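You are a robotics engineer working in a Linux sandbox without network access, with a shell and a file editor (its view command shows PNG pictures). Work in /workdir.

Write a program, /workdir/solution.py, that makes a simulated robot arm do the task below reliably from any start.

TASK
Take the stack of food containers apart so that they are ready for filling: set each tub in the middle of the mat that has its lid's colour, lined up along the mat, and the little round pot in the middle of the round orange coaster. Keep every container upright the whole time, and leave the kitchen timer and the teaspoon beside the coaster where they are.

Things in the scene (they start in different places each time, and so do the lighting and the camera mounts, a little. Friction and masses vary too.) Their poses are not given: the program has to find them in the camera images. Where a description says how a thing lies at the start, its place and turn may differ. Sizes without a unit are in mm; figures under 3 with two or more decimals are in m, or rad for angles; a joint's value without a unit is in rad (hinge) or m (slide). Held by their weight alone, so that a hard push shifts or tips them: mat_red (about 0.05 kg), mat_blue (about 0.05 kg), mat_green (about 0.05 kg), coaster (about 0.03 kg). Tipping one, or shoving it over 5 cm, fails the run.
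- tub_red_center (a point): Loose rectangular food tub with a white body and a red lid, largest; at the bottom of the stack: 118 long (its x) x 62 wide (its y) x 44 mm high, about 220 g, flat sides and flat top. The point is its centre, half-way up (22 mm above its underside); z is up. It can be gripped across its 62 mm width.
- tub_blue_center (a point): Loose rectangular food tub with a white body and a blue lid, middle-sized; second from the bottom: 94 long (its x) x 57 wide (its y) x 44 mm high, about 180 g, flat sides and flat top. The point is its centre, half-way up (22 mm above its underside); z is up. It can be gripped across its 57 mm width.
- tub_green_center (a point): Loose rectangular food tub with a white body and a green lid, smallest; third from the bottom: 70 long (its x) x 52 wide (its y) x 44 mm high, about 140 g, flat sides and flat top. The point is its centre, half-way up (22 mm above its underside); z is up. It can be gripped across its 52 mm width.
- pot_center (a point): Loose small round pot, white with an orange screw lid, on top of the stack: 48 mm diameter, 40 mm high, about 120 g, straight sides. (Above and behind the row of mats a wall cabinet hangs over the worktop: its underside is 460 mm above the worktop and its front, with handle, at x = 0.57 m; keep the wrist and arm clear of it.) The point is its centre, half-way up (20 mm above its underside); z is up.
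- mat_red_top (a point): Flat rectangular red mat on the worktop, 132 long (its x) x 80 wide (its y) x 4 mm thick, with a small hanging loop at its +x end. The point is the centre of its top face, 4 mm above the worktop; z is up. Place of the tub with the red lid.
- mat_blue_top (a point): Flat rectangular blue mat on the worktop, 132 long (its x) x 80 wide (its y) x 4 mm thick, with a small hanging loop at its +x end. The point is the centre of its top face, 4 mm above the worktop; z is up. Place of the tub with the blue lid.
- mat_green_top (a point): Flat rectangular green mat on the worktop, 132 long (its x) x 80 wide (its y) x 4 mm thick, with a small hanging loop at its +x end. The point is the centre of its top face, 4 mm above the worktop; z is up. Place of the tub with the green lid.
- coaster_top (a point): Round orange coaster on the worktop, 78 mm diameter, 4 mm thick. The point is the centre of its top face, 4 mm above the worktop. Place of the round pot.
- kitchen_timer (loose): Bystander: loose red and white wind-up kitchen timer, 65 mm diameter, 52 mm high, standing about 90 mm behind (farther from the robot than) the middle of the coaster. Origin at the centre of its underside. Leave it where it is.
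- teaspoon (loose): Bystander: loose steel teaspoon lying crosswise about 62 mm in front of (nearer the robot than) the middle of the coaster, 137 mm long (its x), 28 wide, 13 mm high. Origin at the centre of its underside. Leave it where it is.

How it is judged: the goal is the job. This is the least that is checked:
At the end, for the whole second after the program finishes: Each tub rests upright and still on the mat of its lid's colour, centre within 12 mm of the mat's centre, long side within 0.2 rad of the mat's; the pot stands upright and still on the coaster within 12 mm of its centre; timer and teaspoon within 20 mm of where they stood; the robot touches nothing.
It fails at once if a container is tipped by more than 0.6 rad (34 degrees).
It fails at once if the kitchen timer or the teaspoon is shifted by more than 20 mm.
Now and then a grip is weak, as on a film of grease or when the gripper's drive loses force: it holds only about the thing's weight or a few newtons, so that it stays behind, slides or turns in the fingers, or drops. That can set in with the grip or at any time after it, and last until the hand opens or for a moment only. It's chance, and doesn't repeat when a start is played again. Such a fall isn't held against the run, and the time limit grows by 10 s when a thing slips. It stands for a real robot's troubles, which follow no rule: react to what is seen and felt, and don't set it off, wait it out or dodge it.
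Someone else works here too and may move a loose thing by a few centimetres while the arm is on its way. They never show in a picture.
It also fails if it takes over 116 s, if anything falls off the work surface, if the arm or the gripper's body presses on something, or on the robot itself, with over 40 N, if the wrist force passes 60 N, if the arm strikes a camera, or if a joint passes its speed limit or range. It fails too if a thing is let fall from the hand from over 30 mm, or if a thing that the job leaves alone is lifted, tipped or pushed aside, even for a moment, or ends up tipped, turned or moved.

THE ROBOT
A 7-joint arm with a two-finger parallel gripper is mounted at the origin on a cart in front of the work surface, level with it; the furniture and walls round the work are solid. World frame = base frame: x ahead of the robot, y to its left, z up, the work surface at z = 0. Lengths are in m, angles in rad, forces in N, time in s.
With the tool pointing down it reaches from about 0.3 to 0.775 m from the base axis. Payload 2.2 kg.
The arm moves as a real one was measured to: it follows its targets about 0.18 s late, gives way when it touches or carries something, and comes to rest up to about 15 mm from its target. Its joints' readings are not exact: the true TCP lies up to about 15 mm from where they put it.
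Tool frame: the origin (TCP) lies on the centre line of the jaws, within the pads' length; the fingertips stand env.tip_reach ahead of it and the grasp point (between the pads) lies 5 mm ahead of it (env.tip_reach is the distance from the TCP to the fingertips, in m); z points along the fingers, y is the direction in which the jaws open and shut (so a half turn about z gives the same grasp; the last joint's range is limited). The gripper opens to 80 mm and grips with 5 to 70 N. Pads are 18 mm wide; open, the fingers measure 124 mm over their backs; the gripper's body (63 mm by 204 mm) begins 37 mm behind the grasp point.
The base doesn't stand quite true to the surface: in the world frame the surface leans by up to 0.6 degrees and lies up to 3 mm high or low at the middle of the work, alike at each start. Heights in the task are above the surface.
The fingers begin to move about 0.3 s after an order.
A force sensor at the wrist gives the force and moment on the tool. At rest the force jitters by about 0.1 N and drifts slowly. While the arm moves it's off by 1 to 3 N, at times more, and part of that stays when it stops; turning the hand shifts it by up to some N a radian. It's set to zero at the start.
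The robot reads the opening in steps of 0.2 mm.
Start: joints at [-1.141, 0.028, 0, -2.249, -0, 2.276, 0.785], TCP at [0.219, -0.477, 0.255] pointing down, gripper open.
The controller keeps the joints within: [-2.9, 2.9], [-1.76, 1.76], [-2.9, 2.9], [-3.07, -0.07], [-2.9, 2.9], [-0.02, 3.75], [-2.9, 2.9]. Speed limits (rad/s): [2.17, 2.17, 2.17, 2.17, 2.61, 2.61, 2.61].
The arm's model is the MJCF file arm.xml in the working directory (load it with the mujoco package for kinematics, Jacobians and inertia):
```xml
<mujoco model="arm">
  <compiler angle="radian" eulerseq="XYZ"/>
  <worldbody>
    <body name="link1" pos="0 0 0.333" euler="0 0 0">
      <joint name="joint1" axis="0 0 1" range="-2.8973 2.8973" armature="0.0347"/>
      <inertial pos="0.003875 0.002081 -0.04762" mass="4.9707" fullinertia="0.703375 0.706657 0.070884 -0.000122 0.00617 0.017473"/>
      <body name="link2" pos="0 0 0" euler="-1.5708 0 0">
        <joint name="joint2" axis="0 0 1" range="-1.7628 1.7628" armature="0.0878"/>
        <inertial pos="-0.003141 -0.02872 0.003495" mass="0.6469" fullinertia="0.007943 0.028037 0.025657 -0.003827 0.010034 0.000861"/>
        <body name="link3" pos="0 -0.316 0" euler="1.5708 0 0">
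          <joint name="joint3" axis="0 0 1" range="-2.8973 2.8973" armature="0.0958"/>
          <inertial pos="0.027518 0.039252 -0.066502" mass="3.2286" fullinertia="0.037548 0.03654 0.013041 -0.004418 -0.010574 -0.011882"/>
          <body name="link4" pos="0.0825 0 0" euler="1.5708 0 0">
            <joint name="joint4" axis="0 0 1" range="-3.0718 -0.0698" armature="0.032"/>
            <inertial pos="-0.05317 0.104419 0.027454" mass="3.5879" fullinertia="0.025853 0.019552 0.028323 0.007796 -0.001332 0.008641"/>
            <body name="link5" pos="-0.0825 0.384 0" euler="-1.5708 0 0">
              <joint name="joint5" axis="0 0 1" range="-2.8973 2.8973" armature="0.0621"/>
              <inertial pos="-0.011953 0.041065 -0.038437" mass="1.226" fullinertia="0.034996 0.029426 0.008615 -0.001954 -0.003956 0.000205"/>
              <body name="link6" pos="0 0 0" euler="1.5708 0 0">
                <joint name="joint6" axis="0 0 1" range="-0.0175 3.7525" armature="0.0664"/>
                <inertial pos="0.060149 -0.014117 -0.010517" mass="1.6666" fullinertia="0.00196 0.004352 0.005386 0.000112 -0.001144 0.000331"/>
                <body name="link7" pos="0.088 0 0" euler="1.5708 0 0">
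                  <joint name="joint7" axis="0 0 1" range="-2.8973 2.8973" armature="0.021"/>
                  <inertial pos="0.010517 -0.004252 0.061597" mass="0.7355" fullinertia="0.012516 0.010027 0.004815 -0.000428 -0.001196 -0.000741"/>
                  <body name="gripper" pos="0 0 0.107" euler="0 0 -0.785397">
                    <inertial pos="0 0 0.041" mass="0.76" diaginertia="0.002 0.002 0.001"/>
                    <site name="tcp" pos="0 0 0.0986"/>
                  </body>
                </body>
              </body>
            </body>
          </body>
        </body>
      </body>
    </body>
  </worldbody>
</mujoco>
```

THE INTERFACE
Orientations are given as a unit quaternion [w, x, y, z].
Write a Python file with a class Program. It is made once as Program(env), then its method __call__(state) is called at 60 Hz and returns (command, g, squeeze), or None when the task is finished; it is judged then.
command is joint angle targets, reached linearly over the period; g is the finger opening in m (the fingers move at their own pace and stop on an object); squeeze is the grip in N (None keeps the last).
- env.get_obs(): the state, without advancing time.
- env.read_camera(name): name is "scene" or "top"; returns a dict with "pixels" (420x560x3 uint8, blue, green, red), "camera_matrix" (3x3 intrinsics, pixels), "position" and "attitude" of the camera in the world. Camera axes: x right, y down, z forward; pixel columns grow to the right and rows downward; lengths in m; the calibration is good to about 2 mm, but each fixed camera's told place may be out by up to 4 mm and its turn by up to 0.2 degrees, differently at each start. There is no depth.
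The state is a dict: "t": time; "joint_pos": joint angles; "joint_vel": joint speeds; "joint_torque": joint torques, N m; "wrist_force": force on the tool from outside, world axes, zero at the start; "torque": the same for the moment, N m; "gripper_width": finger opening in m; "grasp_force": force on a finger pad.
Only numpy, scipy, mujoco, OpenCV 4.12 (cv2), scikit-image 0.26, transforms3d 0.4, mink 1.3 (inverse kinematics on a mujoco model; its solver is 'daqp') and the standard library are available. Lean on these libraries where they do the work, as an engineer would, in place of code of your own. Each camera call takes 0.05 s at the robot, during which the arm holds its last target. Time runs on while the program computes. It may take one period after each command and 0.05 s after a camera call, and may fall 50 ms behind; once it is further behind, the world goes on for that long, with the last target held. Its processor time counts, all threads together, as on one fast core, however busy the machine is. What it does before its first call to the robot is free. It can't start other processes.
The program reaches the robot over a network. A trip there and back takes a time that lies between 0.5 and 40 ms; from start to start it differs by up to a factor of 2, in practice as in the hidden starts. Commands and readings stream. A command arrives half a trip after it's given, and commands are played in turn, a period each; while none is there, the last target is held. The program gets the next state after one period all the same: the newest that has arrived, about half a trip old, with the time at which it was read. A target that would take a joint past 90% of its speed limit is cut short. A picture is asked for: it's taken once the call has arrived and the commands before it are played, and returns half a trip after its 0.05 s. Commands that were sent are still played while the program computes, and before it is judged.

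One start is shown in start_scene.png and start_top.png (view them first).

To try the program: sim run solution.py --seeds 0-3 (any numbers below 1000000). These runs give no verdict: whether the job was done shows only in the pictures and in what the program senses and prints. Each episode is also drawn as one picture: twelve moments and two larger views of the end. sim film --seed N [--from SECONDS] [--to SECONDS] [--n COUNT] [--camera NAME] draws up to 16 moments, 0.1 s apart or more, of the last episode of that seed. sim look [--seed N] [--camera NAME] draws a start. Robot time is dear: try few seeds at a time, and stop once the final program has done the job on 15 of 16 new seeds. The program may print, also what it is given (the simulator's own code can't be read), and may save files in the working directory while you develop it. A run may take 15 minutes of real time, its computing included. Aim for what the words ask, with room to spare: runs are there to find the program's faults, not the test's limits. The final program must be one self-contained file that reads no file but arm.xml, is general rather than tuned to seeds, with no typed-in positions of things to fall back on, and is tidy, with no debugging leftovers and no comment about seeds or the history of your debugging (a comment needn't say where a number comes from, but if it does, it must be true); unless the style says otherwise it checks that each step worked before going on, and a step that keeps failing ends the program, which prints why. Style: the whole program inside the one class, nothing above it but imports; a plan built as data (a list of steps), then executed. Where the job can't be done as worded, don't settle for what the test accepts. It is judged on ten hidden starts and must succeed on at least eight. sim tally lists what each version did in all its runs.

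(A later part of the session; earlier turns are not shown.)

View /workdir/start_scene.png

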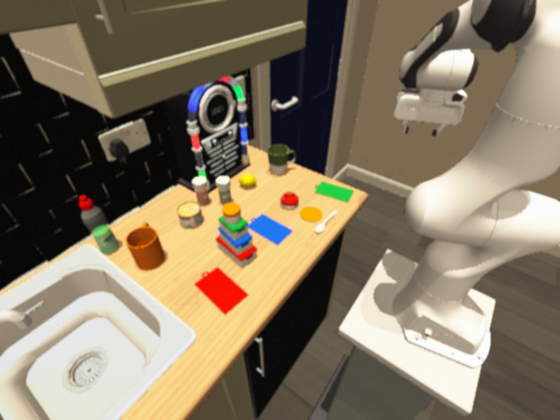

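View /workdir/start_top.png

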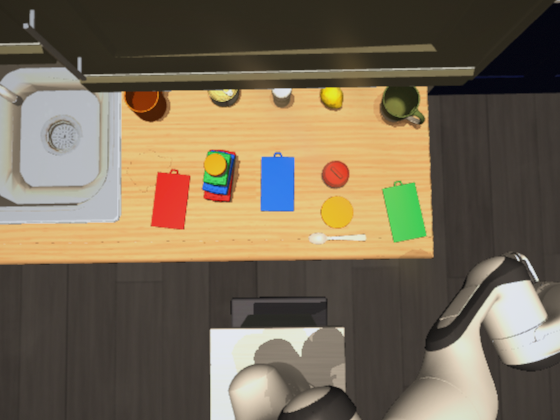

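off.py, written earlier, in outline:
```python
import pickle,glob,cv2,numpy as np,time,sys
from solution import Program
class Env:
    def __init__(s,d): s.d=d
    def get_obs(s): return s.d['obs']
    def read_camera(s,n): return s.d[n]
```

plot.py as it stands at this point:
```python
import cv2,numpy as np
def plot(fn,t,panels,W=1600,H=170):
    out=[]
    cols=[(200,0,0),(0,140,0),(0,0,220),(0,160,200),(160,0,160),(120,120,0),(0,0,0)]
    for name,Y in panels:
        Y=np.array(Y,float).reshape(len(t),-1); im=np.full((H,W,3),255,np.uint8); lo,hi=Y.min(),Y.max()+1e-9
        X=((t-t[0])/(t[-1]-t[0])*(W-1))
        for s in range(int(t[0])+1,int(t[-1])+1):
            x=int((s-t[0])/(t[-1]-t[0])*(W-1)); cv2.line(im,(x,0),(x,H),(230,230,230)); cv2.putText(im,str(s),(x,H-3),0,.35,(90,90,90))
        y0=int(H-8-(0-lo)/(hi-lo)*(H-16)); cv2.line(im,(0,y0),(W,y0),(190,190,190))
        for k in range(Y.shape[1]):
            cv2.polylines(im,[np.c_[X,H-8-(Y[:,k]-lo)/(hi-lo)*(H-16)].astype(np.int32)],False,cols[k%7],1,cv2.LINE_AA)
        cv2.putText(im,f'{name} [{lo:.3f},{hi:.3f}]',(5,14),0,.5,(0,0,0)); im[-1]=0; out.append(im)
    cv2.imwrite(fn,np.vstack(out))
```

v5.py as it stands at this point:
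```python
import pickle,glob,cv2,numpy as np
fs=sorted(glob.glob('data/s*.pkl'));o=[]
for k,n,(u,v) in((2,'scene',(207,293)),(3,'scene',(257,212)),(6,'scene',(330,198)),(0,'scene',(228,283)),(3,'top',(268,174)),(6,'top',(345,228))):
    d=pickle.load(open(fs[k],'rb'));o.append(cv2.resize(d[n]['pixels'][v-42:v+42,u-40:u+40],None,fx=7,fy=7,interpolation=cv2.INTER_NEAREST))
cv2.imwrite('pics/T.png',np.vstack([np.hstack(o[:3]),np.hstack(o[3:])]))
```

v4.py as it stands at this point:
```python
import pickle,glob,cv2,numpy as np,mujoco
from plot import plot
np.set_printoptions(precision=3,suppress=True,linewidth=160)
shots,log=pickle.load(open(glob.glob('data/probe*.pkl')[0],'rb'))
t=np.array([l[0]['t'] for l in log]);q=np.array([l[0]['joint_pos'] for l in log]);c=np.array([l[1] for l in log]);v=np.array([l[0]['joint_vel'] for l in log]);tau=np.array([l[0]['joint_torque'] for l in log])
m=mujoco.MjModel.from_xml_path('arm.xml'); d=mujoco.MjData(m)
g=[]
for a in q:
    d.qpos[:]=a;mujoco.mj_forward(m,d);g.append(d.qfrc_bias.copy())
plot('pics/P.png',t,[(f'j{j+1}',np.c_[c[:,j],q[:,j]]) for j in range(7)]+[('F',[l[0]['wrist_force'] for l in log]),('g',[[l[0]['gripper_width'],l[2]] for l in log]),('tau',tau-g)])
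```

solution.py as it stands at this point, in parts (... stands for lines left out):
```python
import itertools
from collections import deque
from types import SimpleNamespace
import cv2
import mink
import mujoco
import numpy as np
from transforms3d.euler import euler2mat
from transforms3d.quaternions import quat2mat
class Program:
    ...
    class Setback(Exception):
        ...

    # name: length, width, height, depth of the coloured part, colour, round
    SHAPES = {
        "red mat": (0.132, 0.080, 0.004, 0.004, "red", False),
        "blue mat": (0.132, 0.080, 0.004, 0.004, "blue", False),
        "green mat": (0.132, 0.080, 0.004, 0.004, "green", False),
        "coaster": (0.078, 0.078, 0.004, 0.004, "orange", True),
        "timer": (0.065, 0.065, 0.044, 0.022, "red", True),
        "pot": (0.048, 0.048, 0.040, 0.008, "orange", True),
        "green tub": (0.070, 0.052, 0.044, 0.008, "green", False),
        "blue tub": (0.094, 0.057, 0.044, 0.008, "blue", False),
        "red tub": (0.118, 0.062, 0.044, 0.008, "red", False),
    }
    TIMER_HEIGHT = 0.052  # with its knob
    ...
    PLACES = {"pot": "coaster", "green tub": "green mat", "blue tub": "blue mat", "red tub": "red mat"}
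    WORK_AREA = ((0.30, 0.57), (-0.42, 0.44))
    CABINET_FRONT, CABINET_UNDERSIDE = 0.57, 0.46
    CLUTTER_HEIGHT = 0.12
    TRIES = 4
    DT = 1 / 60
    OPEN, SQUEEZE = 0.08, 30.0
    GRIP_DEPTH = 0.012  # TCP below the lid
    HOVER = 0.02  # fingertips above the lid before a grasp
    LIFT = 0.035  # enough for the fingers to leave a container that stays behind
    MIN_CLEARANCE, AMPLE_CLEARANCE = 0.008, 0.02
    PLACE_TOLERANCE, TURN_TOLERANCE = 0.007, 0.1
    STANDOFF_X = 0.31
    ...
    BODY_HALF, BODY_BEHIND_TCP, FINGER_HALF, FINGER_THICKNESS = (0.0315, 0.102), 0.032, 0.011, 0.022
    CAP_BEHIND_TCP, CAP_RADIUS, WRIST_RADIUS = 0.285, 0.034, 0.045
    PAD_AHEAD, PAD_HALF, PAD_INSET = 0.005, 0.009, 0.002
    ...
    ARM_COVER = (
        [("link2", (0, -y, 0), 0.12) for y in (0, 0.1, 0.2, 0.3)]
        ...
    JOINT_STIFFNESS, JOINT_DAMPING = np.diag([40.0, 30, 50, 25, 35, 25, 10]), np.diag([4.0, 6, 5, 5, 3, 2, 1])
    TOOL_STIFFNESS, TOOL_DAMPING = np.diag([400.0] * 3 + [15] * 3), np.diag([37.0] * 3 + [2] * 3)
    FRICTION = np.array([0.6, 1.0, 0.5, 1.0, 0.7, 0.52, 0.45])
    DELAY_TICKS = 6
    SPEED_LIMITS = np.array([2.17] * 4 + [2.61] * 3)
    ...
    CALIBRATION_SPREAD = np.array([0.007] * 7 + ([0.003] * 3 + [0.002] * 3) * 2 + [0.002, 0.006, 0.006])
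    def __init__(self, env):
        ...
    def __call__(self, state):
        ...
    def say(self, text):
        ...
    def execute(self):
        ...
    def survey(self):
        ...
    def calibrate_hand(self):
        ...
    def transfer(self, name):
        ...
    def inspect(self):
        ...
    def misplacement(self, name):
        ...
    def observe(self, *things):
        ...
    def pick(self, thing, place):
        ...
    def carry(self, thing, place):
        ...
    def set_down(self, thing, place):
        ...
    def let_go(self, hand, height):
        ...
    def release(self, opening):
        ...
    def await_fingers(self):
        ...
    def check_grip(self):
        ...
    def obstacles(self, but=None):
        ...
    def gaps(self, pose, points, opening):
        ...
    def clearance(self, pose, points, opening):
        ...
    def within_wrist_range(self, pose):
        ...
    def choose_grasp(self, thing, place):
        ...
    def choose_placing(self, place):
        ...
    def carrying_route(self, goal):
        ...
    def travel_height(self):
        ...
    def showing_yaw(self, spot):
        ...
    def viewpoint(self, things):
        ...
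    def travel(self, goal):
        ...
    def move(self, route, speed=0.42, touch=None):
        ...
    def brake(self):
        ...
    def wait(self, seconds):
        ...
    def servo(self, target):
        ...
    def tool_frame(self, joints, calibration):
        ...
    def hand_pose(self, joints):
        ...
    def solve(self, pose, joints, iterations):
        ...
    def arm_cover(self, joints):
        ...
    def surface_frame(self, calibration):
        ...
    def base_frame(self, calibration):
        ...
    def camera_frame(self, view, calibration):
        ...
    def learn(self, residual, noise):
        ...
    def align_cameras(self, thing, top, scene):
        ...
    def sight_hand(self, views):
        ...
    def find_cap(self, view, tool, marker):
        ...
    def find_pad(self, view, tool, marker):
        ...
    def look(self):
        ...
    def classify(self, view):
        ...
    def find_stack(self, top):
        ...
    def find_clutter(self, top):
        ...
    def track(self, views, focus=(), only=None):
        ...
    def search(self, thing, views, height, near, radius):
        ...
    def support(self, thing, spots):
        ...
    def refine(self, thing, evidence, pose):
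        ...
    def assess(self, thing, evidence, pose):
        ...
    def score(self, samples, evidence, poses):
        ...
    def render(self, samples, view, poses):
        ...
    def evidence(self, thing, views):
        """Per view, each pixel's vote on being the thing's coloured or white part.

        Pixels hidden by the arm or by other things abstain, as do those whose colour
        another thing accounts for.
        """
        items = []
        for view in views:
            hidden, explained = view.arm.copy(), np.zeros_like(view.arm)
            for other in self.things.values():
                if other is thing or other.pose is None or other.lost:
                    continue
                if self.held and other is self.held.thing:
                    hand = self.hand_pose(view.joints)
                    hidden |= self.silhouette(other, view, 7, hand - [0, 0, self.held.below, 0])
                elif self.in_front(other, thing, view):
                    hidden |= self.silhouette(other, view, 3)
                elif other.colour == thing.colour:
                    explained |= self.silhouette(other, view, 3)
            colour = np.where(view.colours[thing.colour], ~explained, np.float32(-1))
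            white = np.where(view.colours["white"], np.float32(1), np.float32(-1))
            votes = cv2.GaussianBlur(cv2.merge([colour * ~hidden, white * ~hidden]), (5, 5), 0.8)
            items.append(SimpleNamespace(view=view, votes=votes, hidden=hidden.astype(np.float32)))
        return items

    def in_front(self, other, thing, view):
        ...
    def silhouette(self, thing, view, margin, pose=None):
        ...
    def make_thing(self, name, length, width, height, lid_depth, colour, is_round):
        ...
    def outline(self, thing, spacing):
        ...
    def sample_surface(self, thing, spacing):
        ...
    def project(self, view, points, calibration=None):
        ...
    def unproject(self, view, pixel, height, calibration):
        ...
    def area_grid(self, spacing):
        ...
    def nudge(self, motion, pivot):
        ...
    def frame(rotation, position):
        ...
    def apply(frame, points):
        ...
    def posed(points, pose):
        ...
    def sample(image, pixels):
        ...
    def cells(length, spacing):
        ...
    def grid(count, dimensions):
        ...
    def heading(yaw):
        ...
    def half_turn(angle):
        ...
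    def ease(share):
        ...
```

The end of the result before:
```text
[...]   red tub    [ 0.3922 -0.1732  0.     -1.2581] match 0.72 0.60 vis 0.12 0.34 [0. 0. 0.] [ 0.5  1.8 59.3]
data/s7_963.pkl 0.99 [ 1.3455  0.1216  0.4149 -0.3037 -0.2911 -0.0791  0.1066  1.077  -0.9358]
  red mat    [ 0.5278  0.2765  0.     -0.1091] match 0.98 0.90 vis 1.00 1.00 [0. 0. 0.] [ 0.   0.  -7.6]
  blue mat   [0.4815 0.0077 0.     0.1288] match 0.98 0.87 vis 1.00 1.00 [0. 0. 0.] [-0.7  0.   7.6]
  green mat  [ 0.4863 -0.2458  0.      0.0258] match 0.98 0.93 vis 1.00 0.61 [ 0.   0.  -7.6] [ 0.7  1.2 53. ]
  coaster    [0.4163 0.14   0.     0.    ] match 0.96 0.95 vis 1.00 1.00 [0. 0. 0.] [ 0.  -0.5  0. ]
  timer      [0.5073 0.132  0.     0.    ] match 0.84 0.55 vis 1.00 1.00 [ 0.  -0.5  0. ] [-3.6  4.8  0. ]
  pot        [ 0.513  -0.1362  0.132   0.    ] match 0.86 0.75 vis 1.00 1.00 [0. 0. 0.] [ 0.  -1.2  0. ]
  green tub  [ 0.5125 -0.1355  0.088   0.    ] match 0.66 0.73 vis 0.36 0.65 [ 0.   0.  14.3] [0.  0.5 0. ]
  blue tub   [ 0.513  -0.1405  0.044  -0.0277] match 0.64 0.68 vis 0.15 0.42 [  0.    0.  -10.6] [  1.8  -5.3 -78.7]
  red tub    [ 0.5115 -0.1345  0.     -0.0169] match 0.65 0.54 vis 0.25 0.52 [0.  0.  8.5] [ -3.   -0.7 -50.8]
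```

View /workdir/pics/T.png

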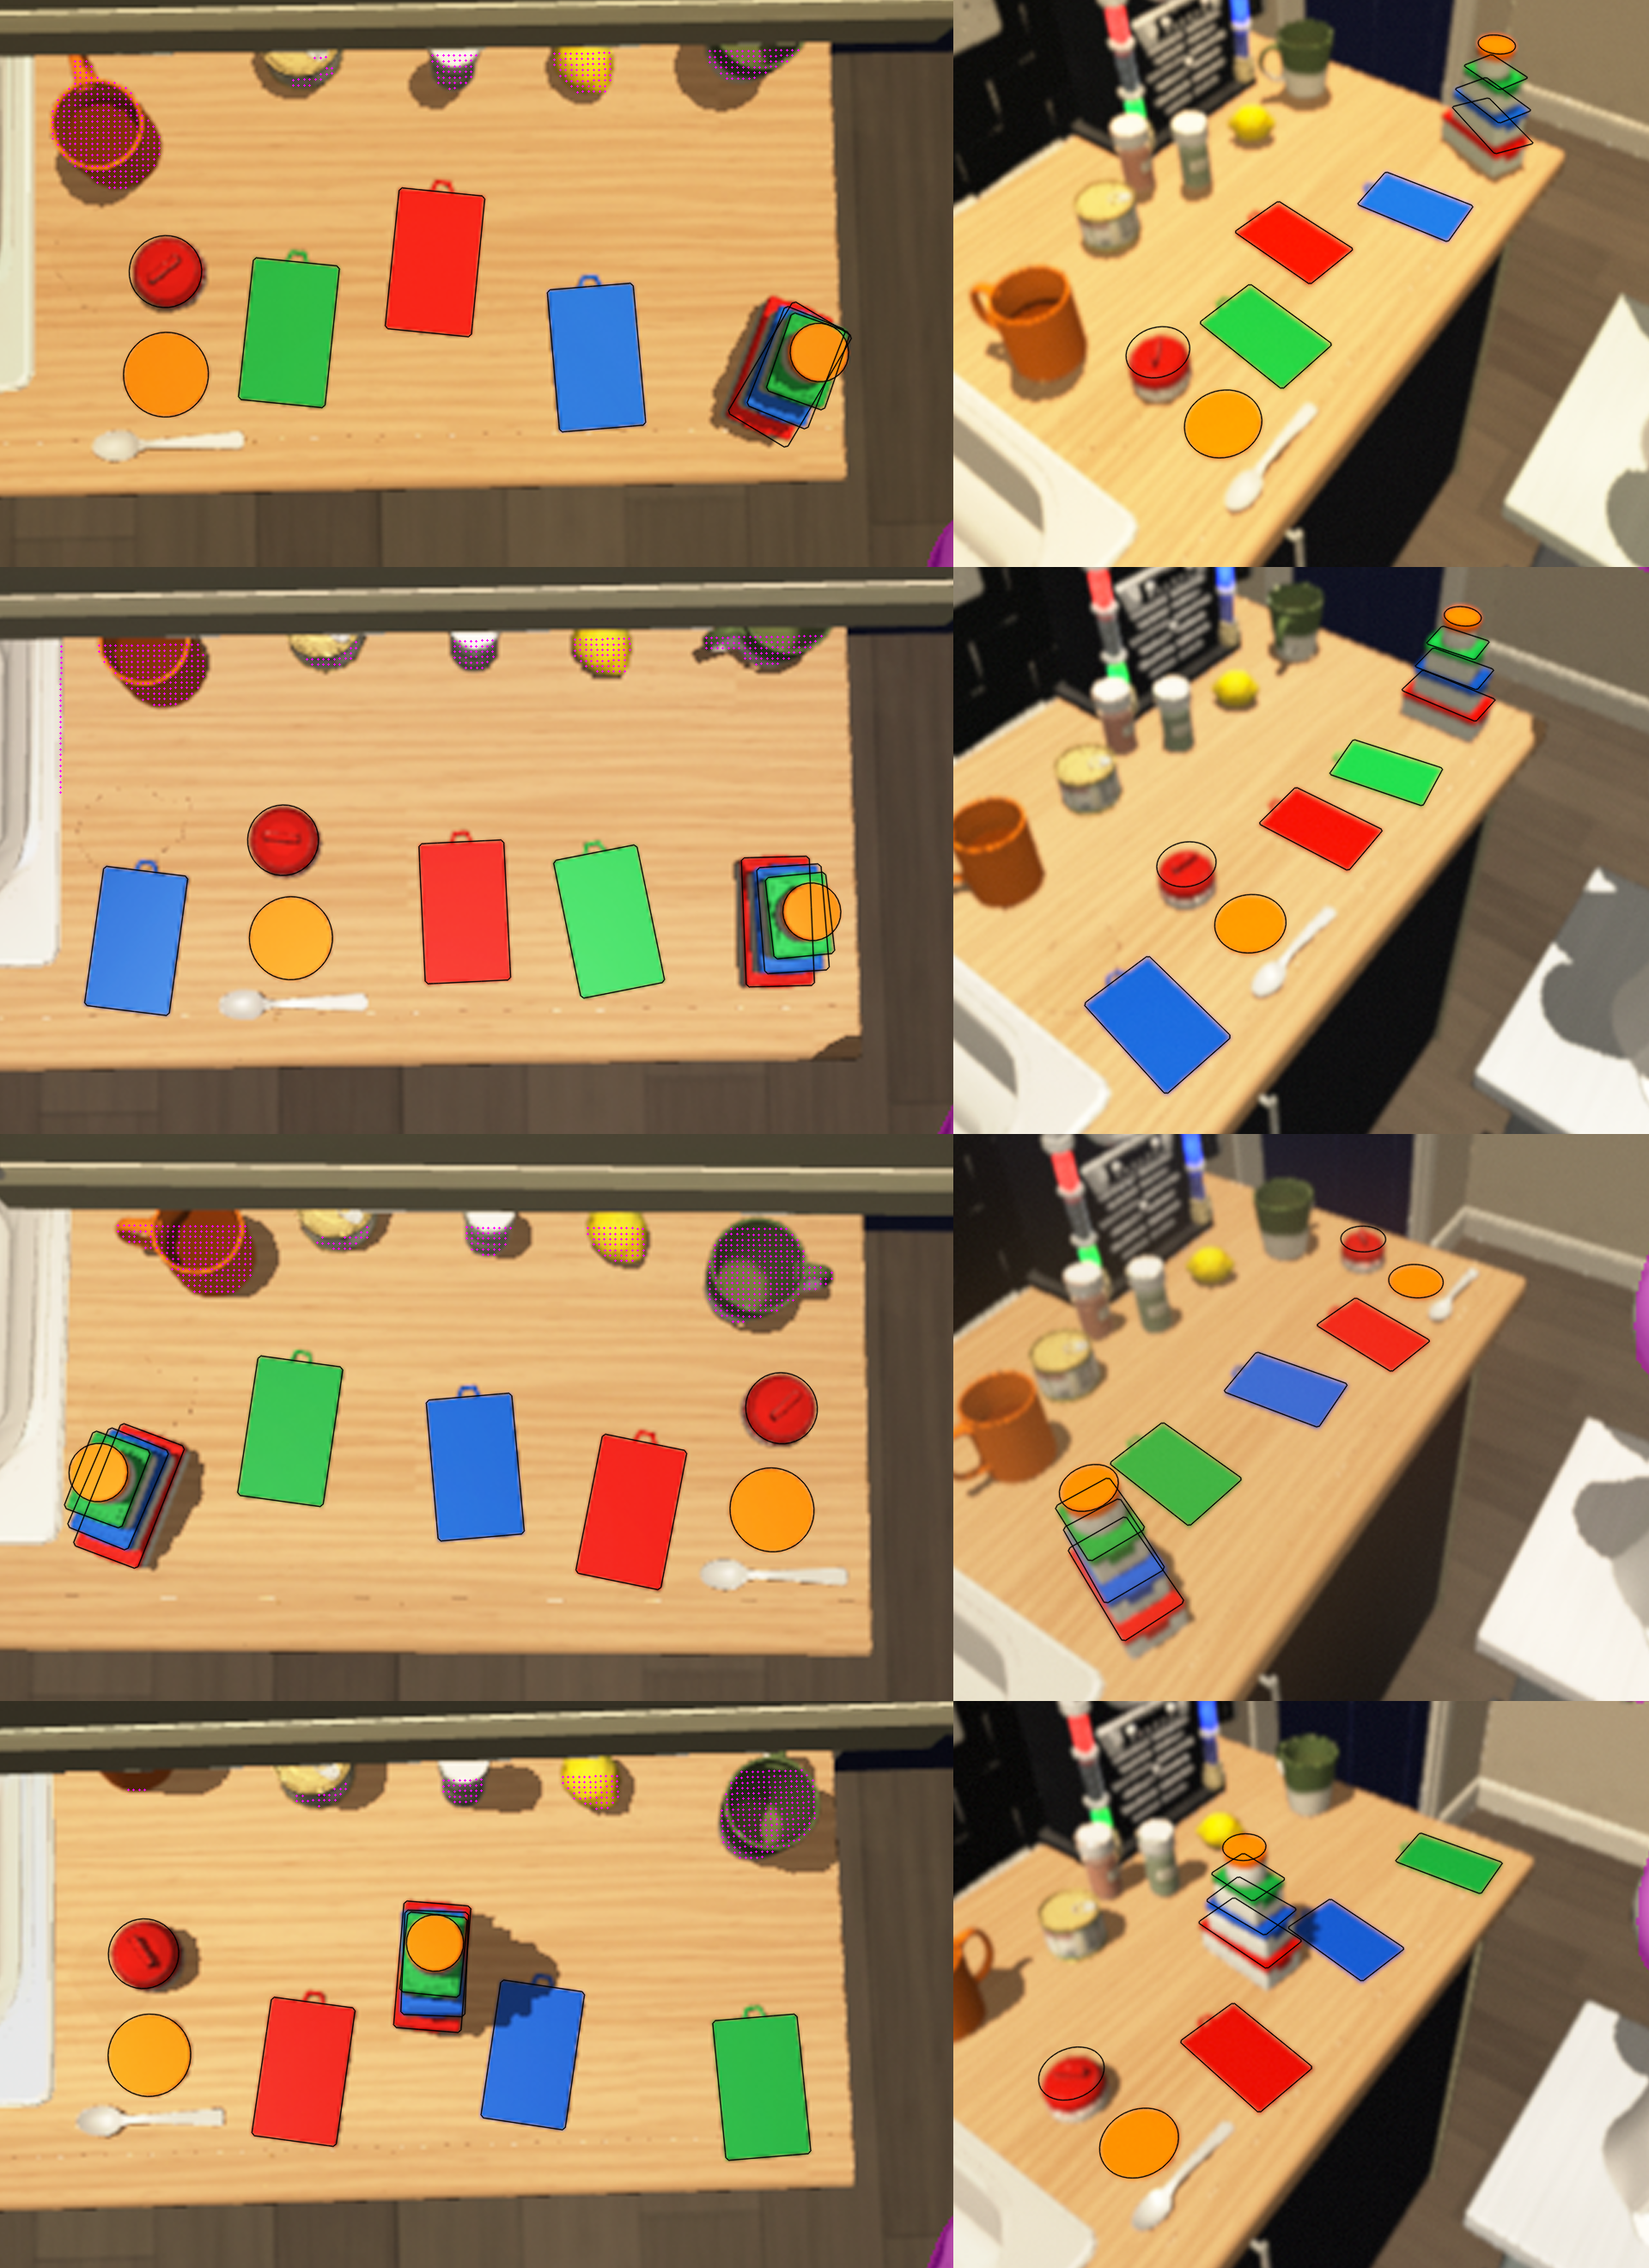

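```bash
cd /workdir; python - <<'E'
s=open('solution.py').read()
s=s.replace('"timer": (0.065, 0.065, 0.044, 0.022,','"timer": (0.065, 0.065, 0.034, 0.018,')
s=s.replace("~explained, np.float32(-1))","~explained, np.float32(-0.5))").replace("np.float32(1), np.float32(-1))","np.float32(1), np.float32(-0.5))")
open('solution.py','w').write(s)
E
cat > cal_tail.py <<'E'

import pickle,os
Base=Program
class Program(Base):
    def __init__(s,env):
        Base.__init__(s,env); s.rec=[];s.log=[]
        s.plan=[(s.survey,),(s.collect,)]
    def __call__(s,st):
        r=Base.__call__(s,st)
        if r: s.log.append((st,r[0].copy(),s.reference[-1].copy(),s.reference[0].copy()))
        return r
    def shot(s,tag):
        yield from s.wait(.25)
        d={n:s.env.read_camera(n) for n in('top','scene')};d['obs']=s.state;d['tag']=tag;s.rec.append(d)
        print(tag,round(s.state['t'],1),((s.hand_pose(s.state['joint_pos'])-s.hand_pose(s.reference[-1]))*1e3).round(1))
    def collect(s):
        yield from s.shot('start')
        for y in(-.22,-.02,.12,.3):
            sp=np.array([.37,y]);yield from s.travel([*sp,.225,s.showing_yaw(sp)]);yield from s.shot('high')
        st=s.things['red tub'].pose
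        mats=sorted([t for t in s.things.values() if 'mat' in t.name and np.linalg.norm(t.pose[:2]-st[:2])>.2],key=lambda t:-t.pose[1])
        for m in (mats[0],mats[-1]):
            x,y=m.pose[:2];s.opening=.08
            yield from s.travel([x,y,.09,s.showing_yaw(m.pose[:2])]);yield from s.shot('low')
            yield from s.move([[x,y,.09,0]]);yield from s.shot('low0')
            s.opening=.03
            yield from s.move([[x,y,.045,0]]);yield from s.wait(.5)
            n=len(s.log)
            t=yield from s.move([[x,y,-.005,0]],speed=.03,touch=4.)
            s.rec.append(dict(tag='touch',obs=s.state));print('touch',t,s.hand_pose(s.state['joint_pos']))
            yield from s.wait(.3)
            yield from s.move([[x,y,.09,0]])
        pickle.dump((s.rec,s.log),open('data/cal%d.pkl'%os.getpid(),'wb'))
E
cat solution.py cal_tail.py > cal.py; sim run cal.py --seeds 1-3
```

```text
seed 1: ran (19.58 s, 0.88 s of it while the program computed)
  peaks (forces smoothed over 0.04 s; joint_speed as a share of its limit): {'wrist_N': 9.64, 'joint_speed': 0.64}
  printed:
    start 1.3 [-0.2  0.4 -0.5  0. ]
    high 3.0 [ 0.1 -0.2 -1.1  1.5]
    high 4.2 [ 0.1 -1.  -0.5 -4.6]
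    high 5.3 [-0.3 -1.   0.  -3.6]
    high 6.5 [-0.3 -0.5 -0.8  3. ]
    low 8.2 [1.3 1.6 3.  0.2]
    low0 8.9 [0.6 0.5 1.4 4. ]
    touch True [0.45206708 0.14131508 0.02384634 0.00143945]
    low 14.2 [ 1.1 -0.   2.4  0.5]
    low0 15.0 [ 0.4 -0.   1.   0. ]
    touch True [5.15027628e-01 5.05209388e-03 2.47826634e-02 3.77023085e-05]
    [ 18.3 s] done: every container is in its place
seed 2: ran (21.78 s, 0.84 s of it while the program computed)
  peaks (forces smoothed over 0.04 s; joint_speed as a share of its limit): {'wrist_N': 7.17, 'joint_speed': 0.62}
  printed:
    start 1.2 [-0.2  0.4 -0.5 -0. ]
    high 3.0 [ 0.1 -0.1 -1.2  1.8]
    high 4.2 [ 0.3 -1.  -0.2 -4.7]
    high 5.3 [-0.3 -0.9  0.  -3.5]
    high 6.5 [-0.3 -0.5 -0.9  2.9]
    low 10.0 [ 1.5 -0.7  3.  -1.3]
    low0 11.1 [ 0.5 -0.2  1.2  3.9]
    touch True [ 0.40727239 -0.29114069  0.02828603  0.00170326]
    low 16.2 [ 0.6 -0.8  2.5 -5.1]
    low0 17.3 [ 0.  -0.4  1.   2.1]
    touch True [ 0.40717112 -0.2911975   0.02827187  0.00142361]
    [ 20.5 s] done: every container is in its place
seed 3: ran (19.97 s, 0.88 s of it while the program computed)
  peaks (forces smoothed over 0.04 s; joint_speed as a share of its limit): {'wrist_N': 10.38, 'joint_speed': 0.64}; upsets: ['mat_red was moved 25 mm at 2.6 s']
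  printed:
    start 1.3 [-0.2  0.4 -0.5 -0. ]
    high 3.0 [ 0.1 -0.2 -1.2  1.6]
    high 4.2 [ 0.4 -1.  -0.2 -4.7]
    high 5.3 [-0.3 -0.9 -0.1 -3.5]
    high 6.5 [-0.2 -0.5 -0.8  3. ]
    low 7.9 [ 1.1  1.   2.9 -0.1]
    low0 8.4 [0.4 0.5 1.2 3.3]
    touch True [0.42758578 0.29696552 0.02322987 0.00159738]
    low 14.4 [ 0.9  0.4  2.6 -3.4]
    low0 15.2 [0.2 0.  1.2 2.4]
    touch True [ 0.45097112 -0.01151655  0.02246656  0.00139769]
    [ 18.7 s] done: every container is in its place
seed 1 drawn, picture: /workdir/pics/film_12_1.png
seed 2 drawn, picture: /workdir/pics/film_12_2.png
seed 3 drawn, picture: /workdir/pics/film_12_3.png
3 run
```

```bash
cd /workdir; cat > cal_an.py <<'E'
from off import *
from plot import plot
tiles=[]
for f in sorted(glob.glob('data/cal*.pkl')):
    rec,log=pickle.load(open(f,'rb'));env=Env(rec[0]);P=Program(env)
    for _ in P.survey(): pass
    row=[];row2=[]
    for d in rec:
        if d['tag']=='touch': continue
        env.d=d;P.state=d['obs'];top,sc=P.look();tool=P.tool_frame(top.joints,P.calibration)
        side=-np.sign((P.scene_position-tool[:3,3])@tool[:3,1]);cap=np.array([0,0,-P.CAP_BEHIND_TCP]);pad=np.array([0,side*(sc.opening/2+P.PAD_INSET),P.PAD_AHEAD])
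        for v,mk,fn,r,h,Z in((top,cap,P.find_cap,row,35,3),(sc,pad,P.find_pad,row2,21,5)):
            g=P.project(v,P.apply(tool,mk));px=fn(v,tool,mk);u=np.clip(g.astype(int),h,[560-h,420-h])
            im=cv2.resize(v.pixels[u[1]-h:u[1]+h,u[0]-h:u[0]+h],None,fx=Z,fy=Z,interpolation=cv2.INTER_NEAREST)
            cv2.circle(im,((g-u+h+.5)*Z).astype(int),2,(255,0,255),-1)
            if px is not None: cv2.circle(im,((px-u+h+.5)*Z).astype(int),2,(0,255,0),-1)
            if v is sc: cv2.putText(im,str(v.value[u[1]-6:u[1]+7,u[0]-6:u[0]+7].min()),(2,14),0,.5,(255,255,0))
            r.append(im)
    tiles+=[np.hstack(row),np.hstack(row2)]
cv2.imwrite('pics/T.png',np.vstack(tiles))
t=np.array([l[0]['t'] for l in log]);H=np.array([P.hand_pose(l[0]['joint_pos']) for l in log]);R=np.array([P.hand_pose(l[3]) for l in log])
plot('pics/P.png',t,[('xyz',H[:,:3]),('err',(H-R)[:,:3]),('F',[l[0]['wrist_force'] for l in log]),('v',[l[0]['joint_vel'] for l in log]),('cmd-ref',[l[1]-l[2] for l in log])])
E
python cal_an.py
```

View /workdir/pics/T.png

View /workdir/pics/P.png

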